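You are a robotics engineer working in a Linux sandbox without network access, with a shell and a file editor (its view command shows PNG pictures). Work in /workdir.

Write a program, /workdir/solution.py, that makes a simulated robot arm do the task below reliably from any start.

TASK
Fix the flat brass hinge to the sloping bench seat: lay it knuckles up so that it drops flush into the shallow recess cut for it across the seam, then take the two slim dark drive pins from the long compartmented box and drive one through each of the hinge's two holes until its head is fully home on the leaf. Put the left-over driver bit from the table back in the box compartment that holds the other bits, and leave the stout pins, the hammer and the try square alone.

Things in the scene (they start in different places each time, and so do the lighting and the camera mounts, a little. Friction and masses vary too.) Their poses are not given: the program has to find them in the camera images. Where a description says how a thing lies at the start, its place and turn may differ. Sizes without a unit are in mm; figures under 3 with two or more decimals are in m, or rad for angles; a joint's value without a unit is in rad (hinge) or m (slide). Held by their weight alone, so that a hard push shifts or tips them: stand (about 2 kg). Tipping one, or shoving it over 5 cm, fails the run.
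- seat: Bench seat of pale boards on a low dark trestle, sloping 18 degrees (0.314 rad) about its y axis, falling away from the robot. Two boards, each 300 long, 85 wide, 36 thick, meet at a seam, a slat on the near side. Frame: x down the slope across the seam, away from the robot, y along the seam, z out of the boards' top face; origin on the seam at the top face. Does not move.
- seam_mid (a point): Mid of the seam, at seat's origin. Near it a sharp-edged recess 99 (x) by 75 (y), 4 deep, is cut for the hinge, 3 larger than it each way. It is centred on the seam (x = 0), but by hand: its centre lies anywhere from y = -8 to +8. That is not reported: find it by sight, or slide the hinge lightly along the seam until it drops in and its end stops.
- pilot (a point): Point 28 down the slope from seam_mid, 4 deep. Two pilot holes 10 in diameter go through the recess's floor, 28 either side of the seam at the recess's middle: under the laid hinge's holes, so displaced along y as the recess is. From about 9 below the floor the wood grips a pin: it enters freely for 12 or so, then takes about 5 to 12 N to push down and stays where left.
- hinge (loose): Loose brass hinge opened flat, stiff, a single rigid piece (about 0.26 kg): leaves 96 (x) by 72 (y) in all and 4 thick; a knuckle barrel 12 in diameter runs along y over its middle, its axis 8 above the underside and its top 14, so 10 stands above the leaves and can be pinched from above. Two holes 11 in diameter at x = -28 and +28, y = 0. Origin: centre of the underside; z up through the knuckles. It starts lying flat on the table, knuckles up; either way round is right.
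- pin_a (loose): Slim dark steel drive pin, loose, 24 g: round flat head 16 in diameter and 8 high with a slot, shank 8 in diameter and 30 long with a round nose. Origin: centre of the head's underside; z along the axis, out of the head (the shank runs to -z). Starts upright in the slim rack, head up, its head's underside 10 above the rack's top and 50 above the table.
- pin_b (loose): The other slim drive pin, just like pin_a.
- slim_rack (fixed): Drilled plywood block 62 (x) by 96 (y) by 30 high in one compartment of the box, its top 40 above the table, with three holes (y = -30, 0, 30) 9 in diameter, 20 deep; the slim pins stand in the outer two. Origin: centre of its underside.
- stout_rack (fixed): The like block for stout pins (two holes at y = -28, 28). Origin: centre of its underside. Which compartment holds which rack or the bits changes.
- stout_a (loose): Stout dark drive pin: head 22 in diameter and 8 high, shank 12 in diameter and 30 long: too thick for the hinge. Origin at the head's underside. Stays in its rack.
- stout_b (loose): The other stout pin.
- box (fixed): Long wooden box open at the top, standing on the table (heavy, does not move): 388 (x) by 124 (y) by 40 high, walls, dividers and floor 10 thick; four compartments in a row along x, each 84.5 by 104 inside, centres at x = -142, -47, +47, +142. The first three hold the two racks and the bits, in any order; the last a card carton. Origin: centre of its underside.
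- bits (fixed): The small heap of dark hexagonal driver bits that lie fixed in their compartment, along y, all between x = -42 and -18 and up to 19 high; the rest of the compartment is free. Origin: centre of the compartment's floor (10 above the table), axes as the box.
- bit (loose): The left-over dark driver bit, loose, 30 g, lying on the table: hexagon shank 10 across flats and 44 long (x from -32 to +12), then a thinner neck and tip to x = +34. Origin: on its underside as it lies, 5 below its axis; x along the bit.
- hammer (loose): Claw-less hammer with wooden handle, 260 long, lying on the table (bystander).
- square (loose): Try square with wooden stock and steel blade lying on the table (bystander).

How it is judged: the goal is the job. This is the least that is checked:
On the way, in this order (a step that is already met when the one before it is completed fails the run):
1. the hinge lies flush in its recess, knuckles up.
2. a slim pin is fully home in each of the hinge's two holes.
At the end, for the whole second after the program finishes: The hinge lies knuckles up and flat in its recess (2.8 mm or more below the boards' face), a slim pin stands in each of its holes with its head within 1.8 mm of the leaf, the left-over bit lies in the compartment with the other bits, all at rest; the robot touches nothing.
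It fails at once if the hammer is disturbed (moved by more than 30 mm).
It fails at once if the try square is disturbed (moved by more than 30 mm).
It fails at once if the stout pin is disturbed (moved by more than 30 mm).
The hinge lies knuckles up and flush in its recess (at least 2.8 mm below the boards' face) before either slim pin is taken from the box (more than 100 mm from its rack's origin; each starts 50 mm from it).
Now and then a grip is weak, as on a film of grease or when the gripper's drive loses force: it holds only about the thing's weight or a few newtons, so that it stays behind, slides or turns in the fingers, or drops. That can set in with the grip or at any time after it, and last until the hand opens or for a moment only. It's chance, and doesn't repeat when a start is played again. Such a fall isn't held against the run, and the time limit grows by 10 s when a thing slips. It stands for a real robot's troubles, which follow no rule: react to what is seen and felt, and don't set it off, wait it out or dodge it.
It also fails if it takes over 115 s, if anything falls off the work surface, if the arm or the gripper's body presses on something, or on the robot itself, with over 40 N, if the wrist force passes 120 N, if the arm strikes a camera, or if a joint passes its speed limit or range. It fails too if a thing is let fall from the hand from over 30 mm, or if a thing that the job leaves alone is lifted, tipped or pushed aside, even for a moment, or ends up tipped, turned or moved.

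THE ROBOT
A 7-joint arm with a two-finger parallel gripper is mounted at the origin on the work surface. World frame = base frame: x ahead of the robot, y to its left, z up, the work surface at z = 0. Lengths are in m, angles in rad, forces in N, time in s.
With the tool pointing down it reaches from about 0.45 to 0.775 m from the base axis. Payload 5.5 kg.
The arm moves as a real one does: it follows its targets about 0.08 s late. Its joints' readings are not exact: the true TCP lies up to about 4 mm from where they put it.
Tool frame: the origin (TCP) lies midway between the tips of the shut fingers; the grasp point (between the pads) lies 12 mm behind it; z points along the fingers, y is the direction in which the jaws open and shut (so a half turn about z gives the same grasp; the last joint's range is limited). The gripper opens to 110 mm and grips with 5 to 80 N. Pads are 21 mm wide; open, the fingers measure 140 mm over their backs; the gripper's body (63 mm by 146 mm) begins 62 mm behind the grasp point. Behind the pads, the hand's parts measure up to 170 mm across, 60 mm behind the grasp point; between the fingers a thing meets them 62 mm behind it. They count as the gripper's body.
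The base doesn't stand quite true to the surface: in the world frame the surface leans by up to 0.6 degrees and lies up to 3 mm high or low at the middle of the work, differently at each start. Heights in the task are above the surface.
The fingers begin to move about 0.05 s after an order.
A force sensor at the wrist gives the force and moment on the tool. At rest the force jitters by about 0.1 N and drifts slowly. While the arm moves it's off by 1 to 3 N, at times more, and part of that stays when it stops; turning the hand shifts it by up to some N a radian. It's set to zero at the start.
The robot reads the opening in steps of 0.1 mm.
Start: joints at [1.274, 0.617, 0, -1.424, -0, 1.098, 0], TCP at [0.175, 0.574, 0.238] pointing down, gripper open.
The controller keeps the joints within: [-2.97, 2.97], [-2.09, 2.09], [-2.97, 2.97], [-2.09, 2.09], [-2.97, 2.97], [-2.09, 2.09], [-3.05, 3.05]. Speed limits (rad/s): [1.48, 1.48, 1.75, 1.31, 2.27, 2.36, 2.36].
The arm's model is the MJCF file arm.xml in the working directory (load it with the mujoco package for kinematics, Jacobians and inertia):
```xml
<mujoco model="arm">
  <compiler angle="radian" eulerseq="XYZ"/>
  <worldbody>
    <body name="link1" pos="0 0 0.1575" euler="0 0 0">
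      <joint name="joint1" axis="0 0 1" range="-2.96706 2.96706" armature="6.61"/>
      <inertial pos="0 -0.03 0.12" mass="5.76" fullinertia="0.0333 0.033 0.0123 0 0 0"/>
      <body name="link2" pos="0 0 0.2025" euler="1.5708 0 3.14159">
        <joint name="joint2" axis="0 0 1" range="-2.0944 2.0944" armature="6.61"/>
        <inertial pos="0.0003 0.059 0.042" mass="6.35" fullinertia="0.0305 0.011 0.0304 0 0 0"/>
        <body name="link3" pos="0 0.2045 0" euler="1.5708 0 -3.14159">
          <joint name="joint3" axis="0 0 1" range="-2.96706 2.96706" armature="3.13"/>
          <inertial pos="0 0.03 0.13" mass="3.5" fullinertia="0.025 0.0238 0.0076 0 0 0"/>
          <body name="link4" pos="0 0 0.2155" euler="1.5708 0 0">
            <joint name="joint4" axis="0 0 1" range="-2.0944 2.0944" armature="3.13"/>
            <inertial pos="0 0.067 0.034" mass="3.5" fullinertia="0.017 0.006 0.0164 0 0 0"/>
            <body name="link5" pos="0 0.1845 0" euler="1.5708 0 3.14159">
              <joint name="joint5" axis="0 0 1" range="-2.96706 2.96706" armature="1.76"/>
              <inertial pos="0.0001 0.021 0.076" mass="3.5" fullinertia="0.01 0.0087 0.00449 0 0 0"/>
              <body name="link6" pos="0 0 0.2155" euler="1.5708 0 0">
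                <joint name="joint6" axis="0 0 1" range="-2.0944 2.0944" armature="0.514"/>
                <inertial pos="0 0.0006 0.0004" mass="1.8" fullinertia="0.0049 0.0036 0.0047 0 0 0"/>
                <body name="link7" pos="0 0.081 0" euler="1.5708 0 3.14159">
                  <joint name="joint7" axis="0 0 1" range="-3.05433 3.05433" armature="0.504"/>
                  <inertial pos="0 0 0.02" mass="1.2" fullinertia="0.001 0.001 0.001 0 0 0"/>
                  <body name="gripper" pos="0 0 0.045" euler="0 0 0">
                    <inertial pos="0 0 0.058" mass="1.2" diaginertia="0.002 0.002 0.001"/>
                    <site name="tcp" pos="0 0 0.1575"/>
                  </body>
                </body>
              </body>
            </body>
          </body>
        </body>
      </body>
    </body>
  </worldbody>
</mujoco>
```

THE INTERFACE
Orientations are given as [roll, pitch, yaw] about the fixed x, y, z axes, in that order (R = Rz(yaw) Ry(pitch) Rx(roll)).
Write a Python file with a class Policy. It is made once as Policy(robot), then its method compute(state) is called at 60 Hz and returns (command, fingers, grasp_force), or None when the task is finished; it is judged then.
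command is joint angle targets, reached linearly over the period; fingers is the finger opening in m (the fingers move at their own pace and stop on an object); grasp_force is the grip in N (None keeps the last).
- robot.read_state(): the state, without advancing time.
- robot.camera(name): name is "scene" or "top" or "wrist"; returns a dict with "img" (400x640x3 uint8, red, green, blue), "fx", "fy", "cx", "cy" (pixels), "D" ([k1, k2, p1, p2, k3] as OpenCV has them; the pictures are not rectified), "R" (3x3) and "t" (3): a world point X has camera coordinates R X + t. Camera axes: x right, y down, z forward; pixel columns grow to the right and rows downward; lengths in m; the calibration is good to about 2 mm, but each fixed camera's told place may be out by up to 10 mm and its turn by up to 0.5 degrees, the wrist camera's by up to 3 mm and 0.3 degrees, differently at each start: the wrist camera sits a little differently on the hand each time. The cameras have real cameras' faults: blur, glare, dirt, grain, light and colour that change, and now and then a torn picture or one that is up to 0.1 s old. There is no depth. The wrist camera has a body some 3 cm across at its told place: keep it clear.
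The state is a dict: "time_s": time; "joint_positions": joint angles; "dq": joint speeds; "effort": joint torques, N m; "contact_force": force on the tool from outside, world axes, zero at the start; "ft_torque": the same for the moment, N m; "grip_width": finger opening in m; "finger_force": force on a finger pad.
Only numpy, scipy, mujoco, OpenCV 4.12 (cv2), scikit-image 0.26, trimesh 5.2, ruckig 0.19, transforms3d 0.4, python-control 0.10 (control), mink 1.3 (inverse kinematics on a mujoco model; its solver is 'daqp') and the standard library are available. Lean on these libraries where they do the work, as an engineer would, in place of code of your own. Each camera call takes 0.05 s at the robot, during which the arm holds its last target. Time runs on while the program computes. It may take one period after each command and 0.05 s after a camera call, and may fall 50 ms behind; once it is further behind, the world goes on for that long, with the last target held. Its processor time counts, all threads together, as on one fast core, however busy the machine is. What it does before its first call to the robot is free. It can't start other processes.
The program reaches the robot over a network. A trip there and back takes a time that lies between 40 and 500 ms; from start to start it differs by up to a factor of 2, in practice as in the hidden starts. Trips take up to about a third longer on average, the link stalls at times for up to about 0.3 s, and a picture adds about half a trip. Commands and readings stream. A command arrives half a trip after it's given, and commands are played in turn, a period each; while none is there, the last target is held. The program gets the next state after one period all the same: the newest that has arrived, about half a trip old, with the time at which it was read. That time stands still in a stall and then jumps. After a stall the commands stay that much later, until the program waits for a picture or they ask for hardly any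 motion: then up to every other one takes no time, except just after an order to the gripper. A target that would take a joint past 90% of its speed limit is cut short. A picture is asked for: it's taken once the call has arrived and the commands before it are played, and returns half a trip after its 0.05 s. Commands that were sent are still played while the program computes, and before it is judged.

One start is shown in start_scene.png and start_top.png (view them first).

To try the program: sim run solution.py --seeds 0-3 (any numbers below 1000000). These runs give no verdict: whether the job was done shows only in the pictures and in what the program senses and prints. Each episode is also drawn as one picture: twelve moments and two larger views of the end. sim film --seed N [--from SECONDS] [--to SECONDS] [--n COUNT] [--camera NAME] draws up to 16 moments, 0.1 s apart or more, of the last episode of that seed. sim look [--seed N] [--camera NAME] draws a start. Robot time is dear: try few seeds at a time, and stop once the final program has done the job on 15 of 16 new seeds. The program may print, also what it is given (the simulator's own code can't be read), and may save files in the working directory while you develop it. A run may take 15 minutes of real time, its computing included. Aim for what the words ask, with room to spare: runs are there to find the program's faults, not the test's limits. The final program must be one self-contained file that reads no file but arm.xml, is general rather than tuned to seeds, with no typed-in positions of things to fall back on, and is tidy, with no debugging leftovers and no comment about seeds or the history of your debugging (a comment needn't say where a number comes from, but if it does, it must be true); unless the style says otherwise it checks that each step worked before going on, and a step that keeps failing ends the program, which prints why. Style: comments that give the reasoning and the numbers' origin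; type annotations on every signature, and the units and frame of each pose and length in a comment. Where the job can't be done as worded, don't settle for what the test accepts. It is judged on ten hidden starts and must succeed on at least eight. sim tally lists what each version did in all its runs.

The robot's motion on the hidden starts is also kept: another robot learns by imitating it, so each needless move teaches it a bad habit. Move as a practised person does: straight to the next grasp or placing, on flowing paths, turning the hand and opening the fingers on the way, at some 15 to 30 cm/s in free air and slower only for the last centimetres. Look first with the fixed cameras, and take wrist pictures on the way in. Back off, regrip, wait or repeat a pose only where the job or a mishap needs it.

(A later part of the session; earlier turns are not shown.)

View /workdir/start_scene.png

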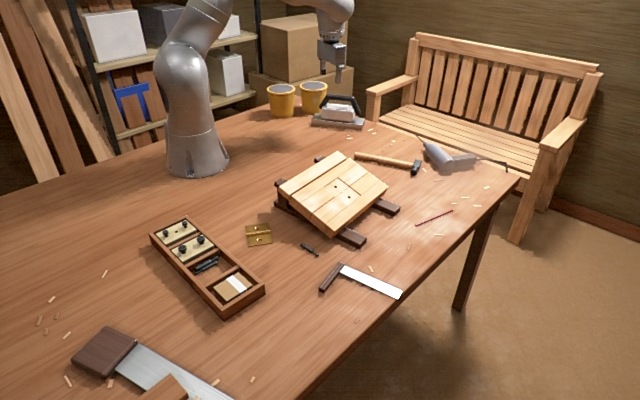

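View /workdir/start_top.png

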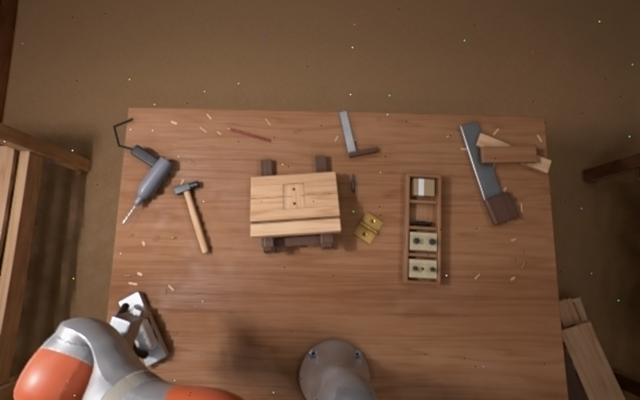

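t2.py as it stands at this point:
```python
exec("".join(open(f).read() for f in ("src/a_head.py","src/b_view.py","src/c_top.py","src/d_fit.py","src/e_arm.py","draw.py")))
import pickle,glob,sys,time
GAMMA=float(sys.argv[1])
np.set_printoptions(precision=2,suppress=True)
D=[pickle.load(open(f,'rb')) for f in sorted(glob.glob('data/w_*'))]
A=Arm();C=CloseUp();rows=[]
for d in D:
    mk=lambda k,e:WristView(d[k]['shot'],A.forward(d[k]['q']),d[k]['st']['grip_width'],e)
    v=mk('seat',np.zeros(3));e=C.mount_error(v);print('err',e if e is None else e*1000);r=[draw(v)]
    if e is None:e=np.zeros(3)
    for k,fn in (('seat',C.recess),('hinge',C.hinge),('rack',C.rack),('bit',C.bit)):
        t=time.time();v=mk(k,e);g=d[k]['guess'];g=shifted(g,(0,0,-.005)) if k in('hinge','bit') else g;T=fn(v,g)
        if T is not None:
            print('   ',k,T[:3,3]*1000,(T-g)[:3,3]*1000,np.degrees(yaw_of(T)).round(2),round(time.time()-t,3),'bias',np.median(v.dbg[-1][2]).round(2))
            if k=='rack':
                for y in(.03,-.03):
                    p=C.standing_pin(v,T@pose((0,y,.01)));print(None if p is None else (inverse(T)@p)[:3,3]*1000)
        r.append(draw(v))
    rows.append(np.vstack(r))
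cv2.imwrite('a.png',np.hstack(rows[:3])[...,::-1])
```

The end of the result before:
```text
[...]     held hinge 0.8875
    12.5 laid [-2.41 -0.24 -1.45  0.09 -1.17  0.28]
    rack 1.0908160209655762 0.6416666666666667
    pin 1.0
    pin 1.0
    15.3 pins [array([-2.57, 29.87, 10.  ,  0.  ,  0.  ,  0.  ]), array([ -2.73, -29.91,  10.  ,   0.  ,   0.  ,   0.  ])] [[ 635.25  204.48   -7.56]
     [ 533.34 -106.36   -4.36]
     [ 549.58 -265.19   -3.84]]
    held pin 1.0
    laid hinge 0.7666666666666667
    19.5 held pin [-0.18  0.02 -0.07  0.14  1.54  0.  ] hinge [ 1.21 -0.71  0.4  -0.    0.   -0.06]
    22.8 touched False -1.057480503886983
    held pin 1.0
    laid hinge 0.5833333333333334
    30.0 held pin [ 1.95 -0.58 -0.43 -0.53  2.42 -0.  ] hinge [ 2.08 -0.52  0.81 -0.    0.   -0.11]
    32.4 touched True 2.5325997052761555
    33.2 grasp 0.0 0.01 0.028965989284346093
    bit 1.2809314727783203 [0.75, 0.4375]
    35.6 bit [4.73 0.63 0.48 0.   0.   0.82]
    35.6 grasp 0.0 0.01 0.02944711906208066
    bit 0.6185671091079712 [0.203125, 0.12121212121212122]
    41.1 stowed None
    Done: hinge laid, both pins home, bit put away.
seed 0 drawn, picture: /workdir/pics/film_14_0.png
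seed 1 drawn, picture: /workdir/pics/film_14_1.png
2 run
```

```bash
cd /workdir; cat > show.py <<'E'
import sys,pickle,glob,types
exec("".join(open(f).read() for f in ("src/a_head.py","src/b_view.py","src/e_arm.py","draw.py")))
f=glob.glob('data/r_*%s.pkl'%sys.argv[1])[0];d=pickle.load(open(f,'rb'));A=Arm()
ims=[draw(types.SimpleNamespace(**v),size=(480,400)) for v in d['views']]
if len(sys.argv)>2: ims=[ims[int(i)] for i in sys.argv[2].split(',')]
ims+=[ims[0]*0]*(-len(ims)%4)
cv2.imwrite('a.png',np.vstack([np.hstack(ims[i:i+4]) for i in range(0,len(ims),4)])[...,::-1])
import matplotlib;matplotlib.use('Agg');import matplotlib.pyplot as P
L=d['log'];t=np.array([s['time_s'] for s,c in L]);R=d['recess']
f,a=P.subplots(4,figsize=(19,12),sharex=True)
a[0].plot(t,np.array([s['contact_force'] for s,c in L])@R[:3,:3]);a[0].grid()
M=np.array([A.forward(s['joint_positions'])[:3,3] for s,c in L]);C=np.array([A.forward(c[0])[:3,3] for s,c in L])
a[1].plot(t,(M-R[:3,3])@R[:3,2]*1000,t,(C-R[:3,3])@R[:3,2]*1000,':');a[1].set_ylim(-5,60);a[1].grid()
a[2].plot(t,[[s['grip_width']*1000,s['finger_force']] for s,c in L]);a[3].plot(t[1:],np.linalg.norm(np.diff(C,axis=0),axis=1)*60)
P.tight_layout();P.savefig('b.png')
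E
python show.py 853840
```

View /workdir/a.png

View /workdir/b.png

View /workdir/pics/film_14_1.png

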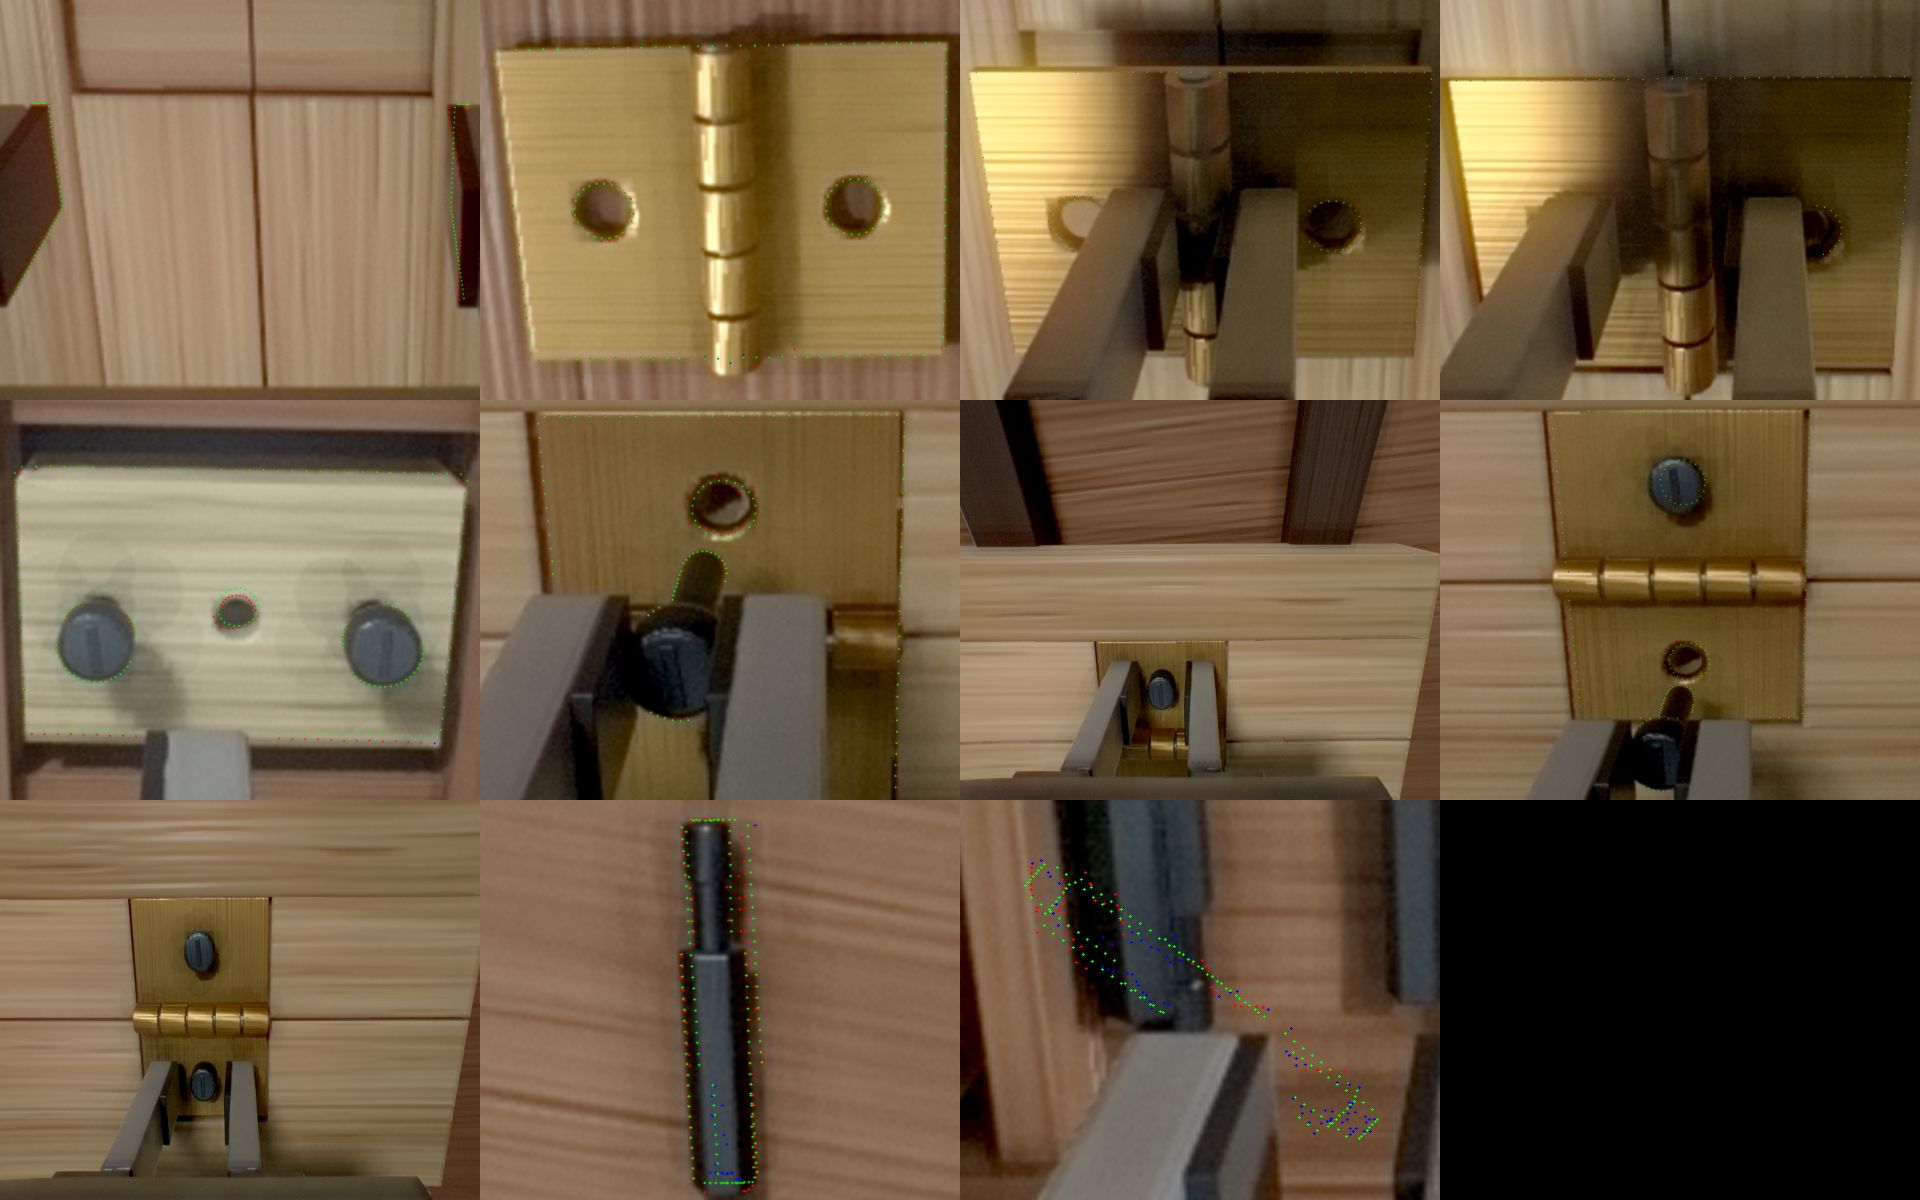

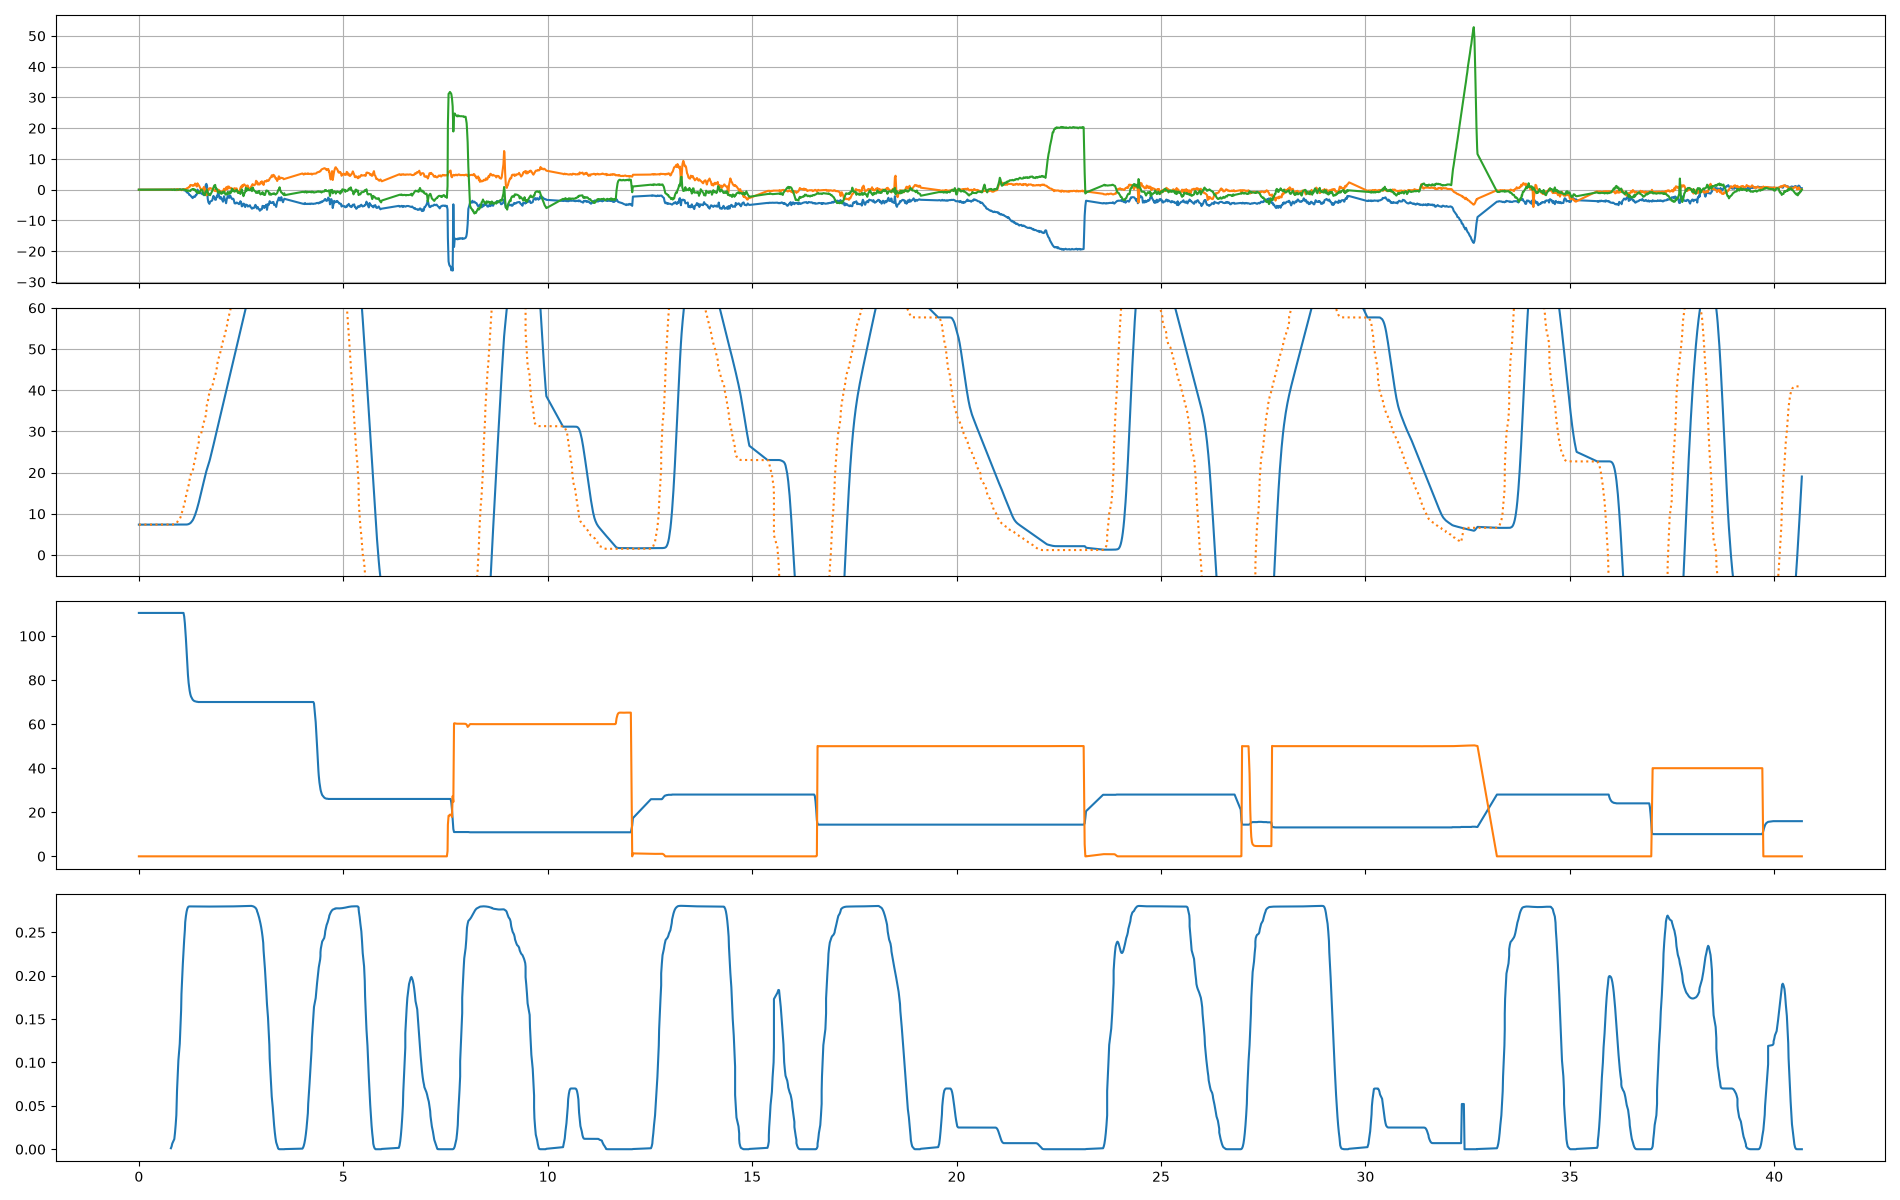

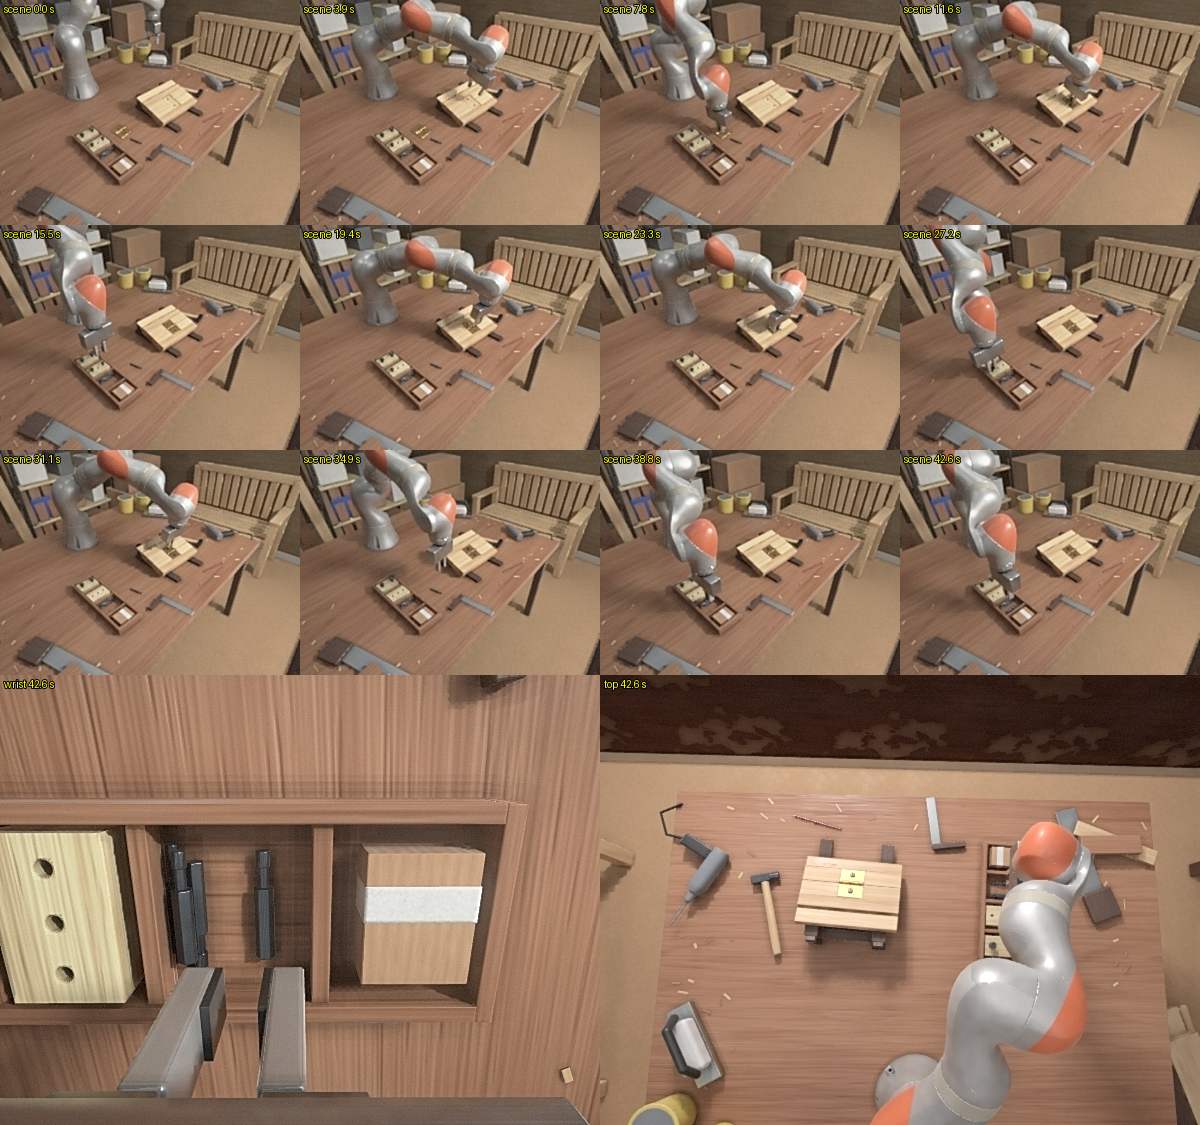

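```bash
cd /workdir; cat > t3.py <<'E'
exec("".join(open(f).read() for f in ("src/a_head.py","src/b_view.py","src/c_top.py","src/d_fit.py","src/e_arm.py","draw.py")))
import pickle,glob,types
np.set_printoptions(precision=2,suppress=True)
D=[pickle.load(open(f,'rb')) for f in sorted(glob.glob('data/r_*'))]
C=CloseUp();o=[]
for d in D:
    v=d['views'][0];w=WristView(v['shot'],v['tcp'],v['opening'],np.zeros(3));e=C.mount_error(w);print(e*1000,v['opening'])
    r=[draw(w,6,(900,450))]
    w=WristView(v['shot'],v['tcp'],v['opening'],e);T=C.recess(w,d['recess']);print(T[:3,3]*1000);r.append(draw(w,6,(900,450)))
    v=dict(d['views'][5]);v['dbg']=v['dbg'][:1];r.append(draw(types.SimpleNamespace(**v),8,(900,700)))
    v=dict(d['views'][9]);v['dbg']=v['dbg'][:1];r.append(draw(types.SimpleNamespace(**v),4,(900,450)))
    o.append(np.vstack(r))
cv2.imwrite('a.png',np.hstack(o)[...,::-1])
E
python show.py 853904; python t3.py
```

View /workdir/a.png

View /workdir/b.png

```text
pads 0.7692307692307693
[-0.18 -0.86  1.89] 0.070035
recess 1.866356372833252 0.7916666666666666
[635.22 204.56  72.2 ]
pads 0.9807692307692307
[-1.86  1.15  0.23] 0.070035
recess 1.2664638757705688 0.9583333333333334
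[562.09 223.08  78.5 ]
```

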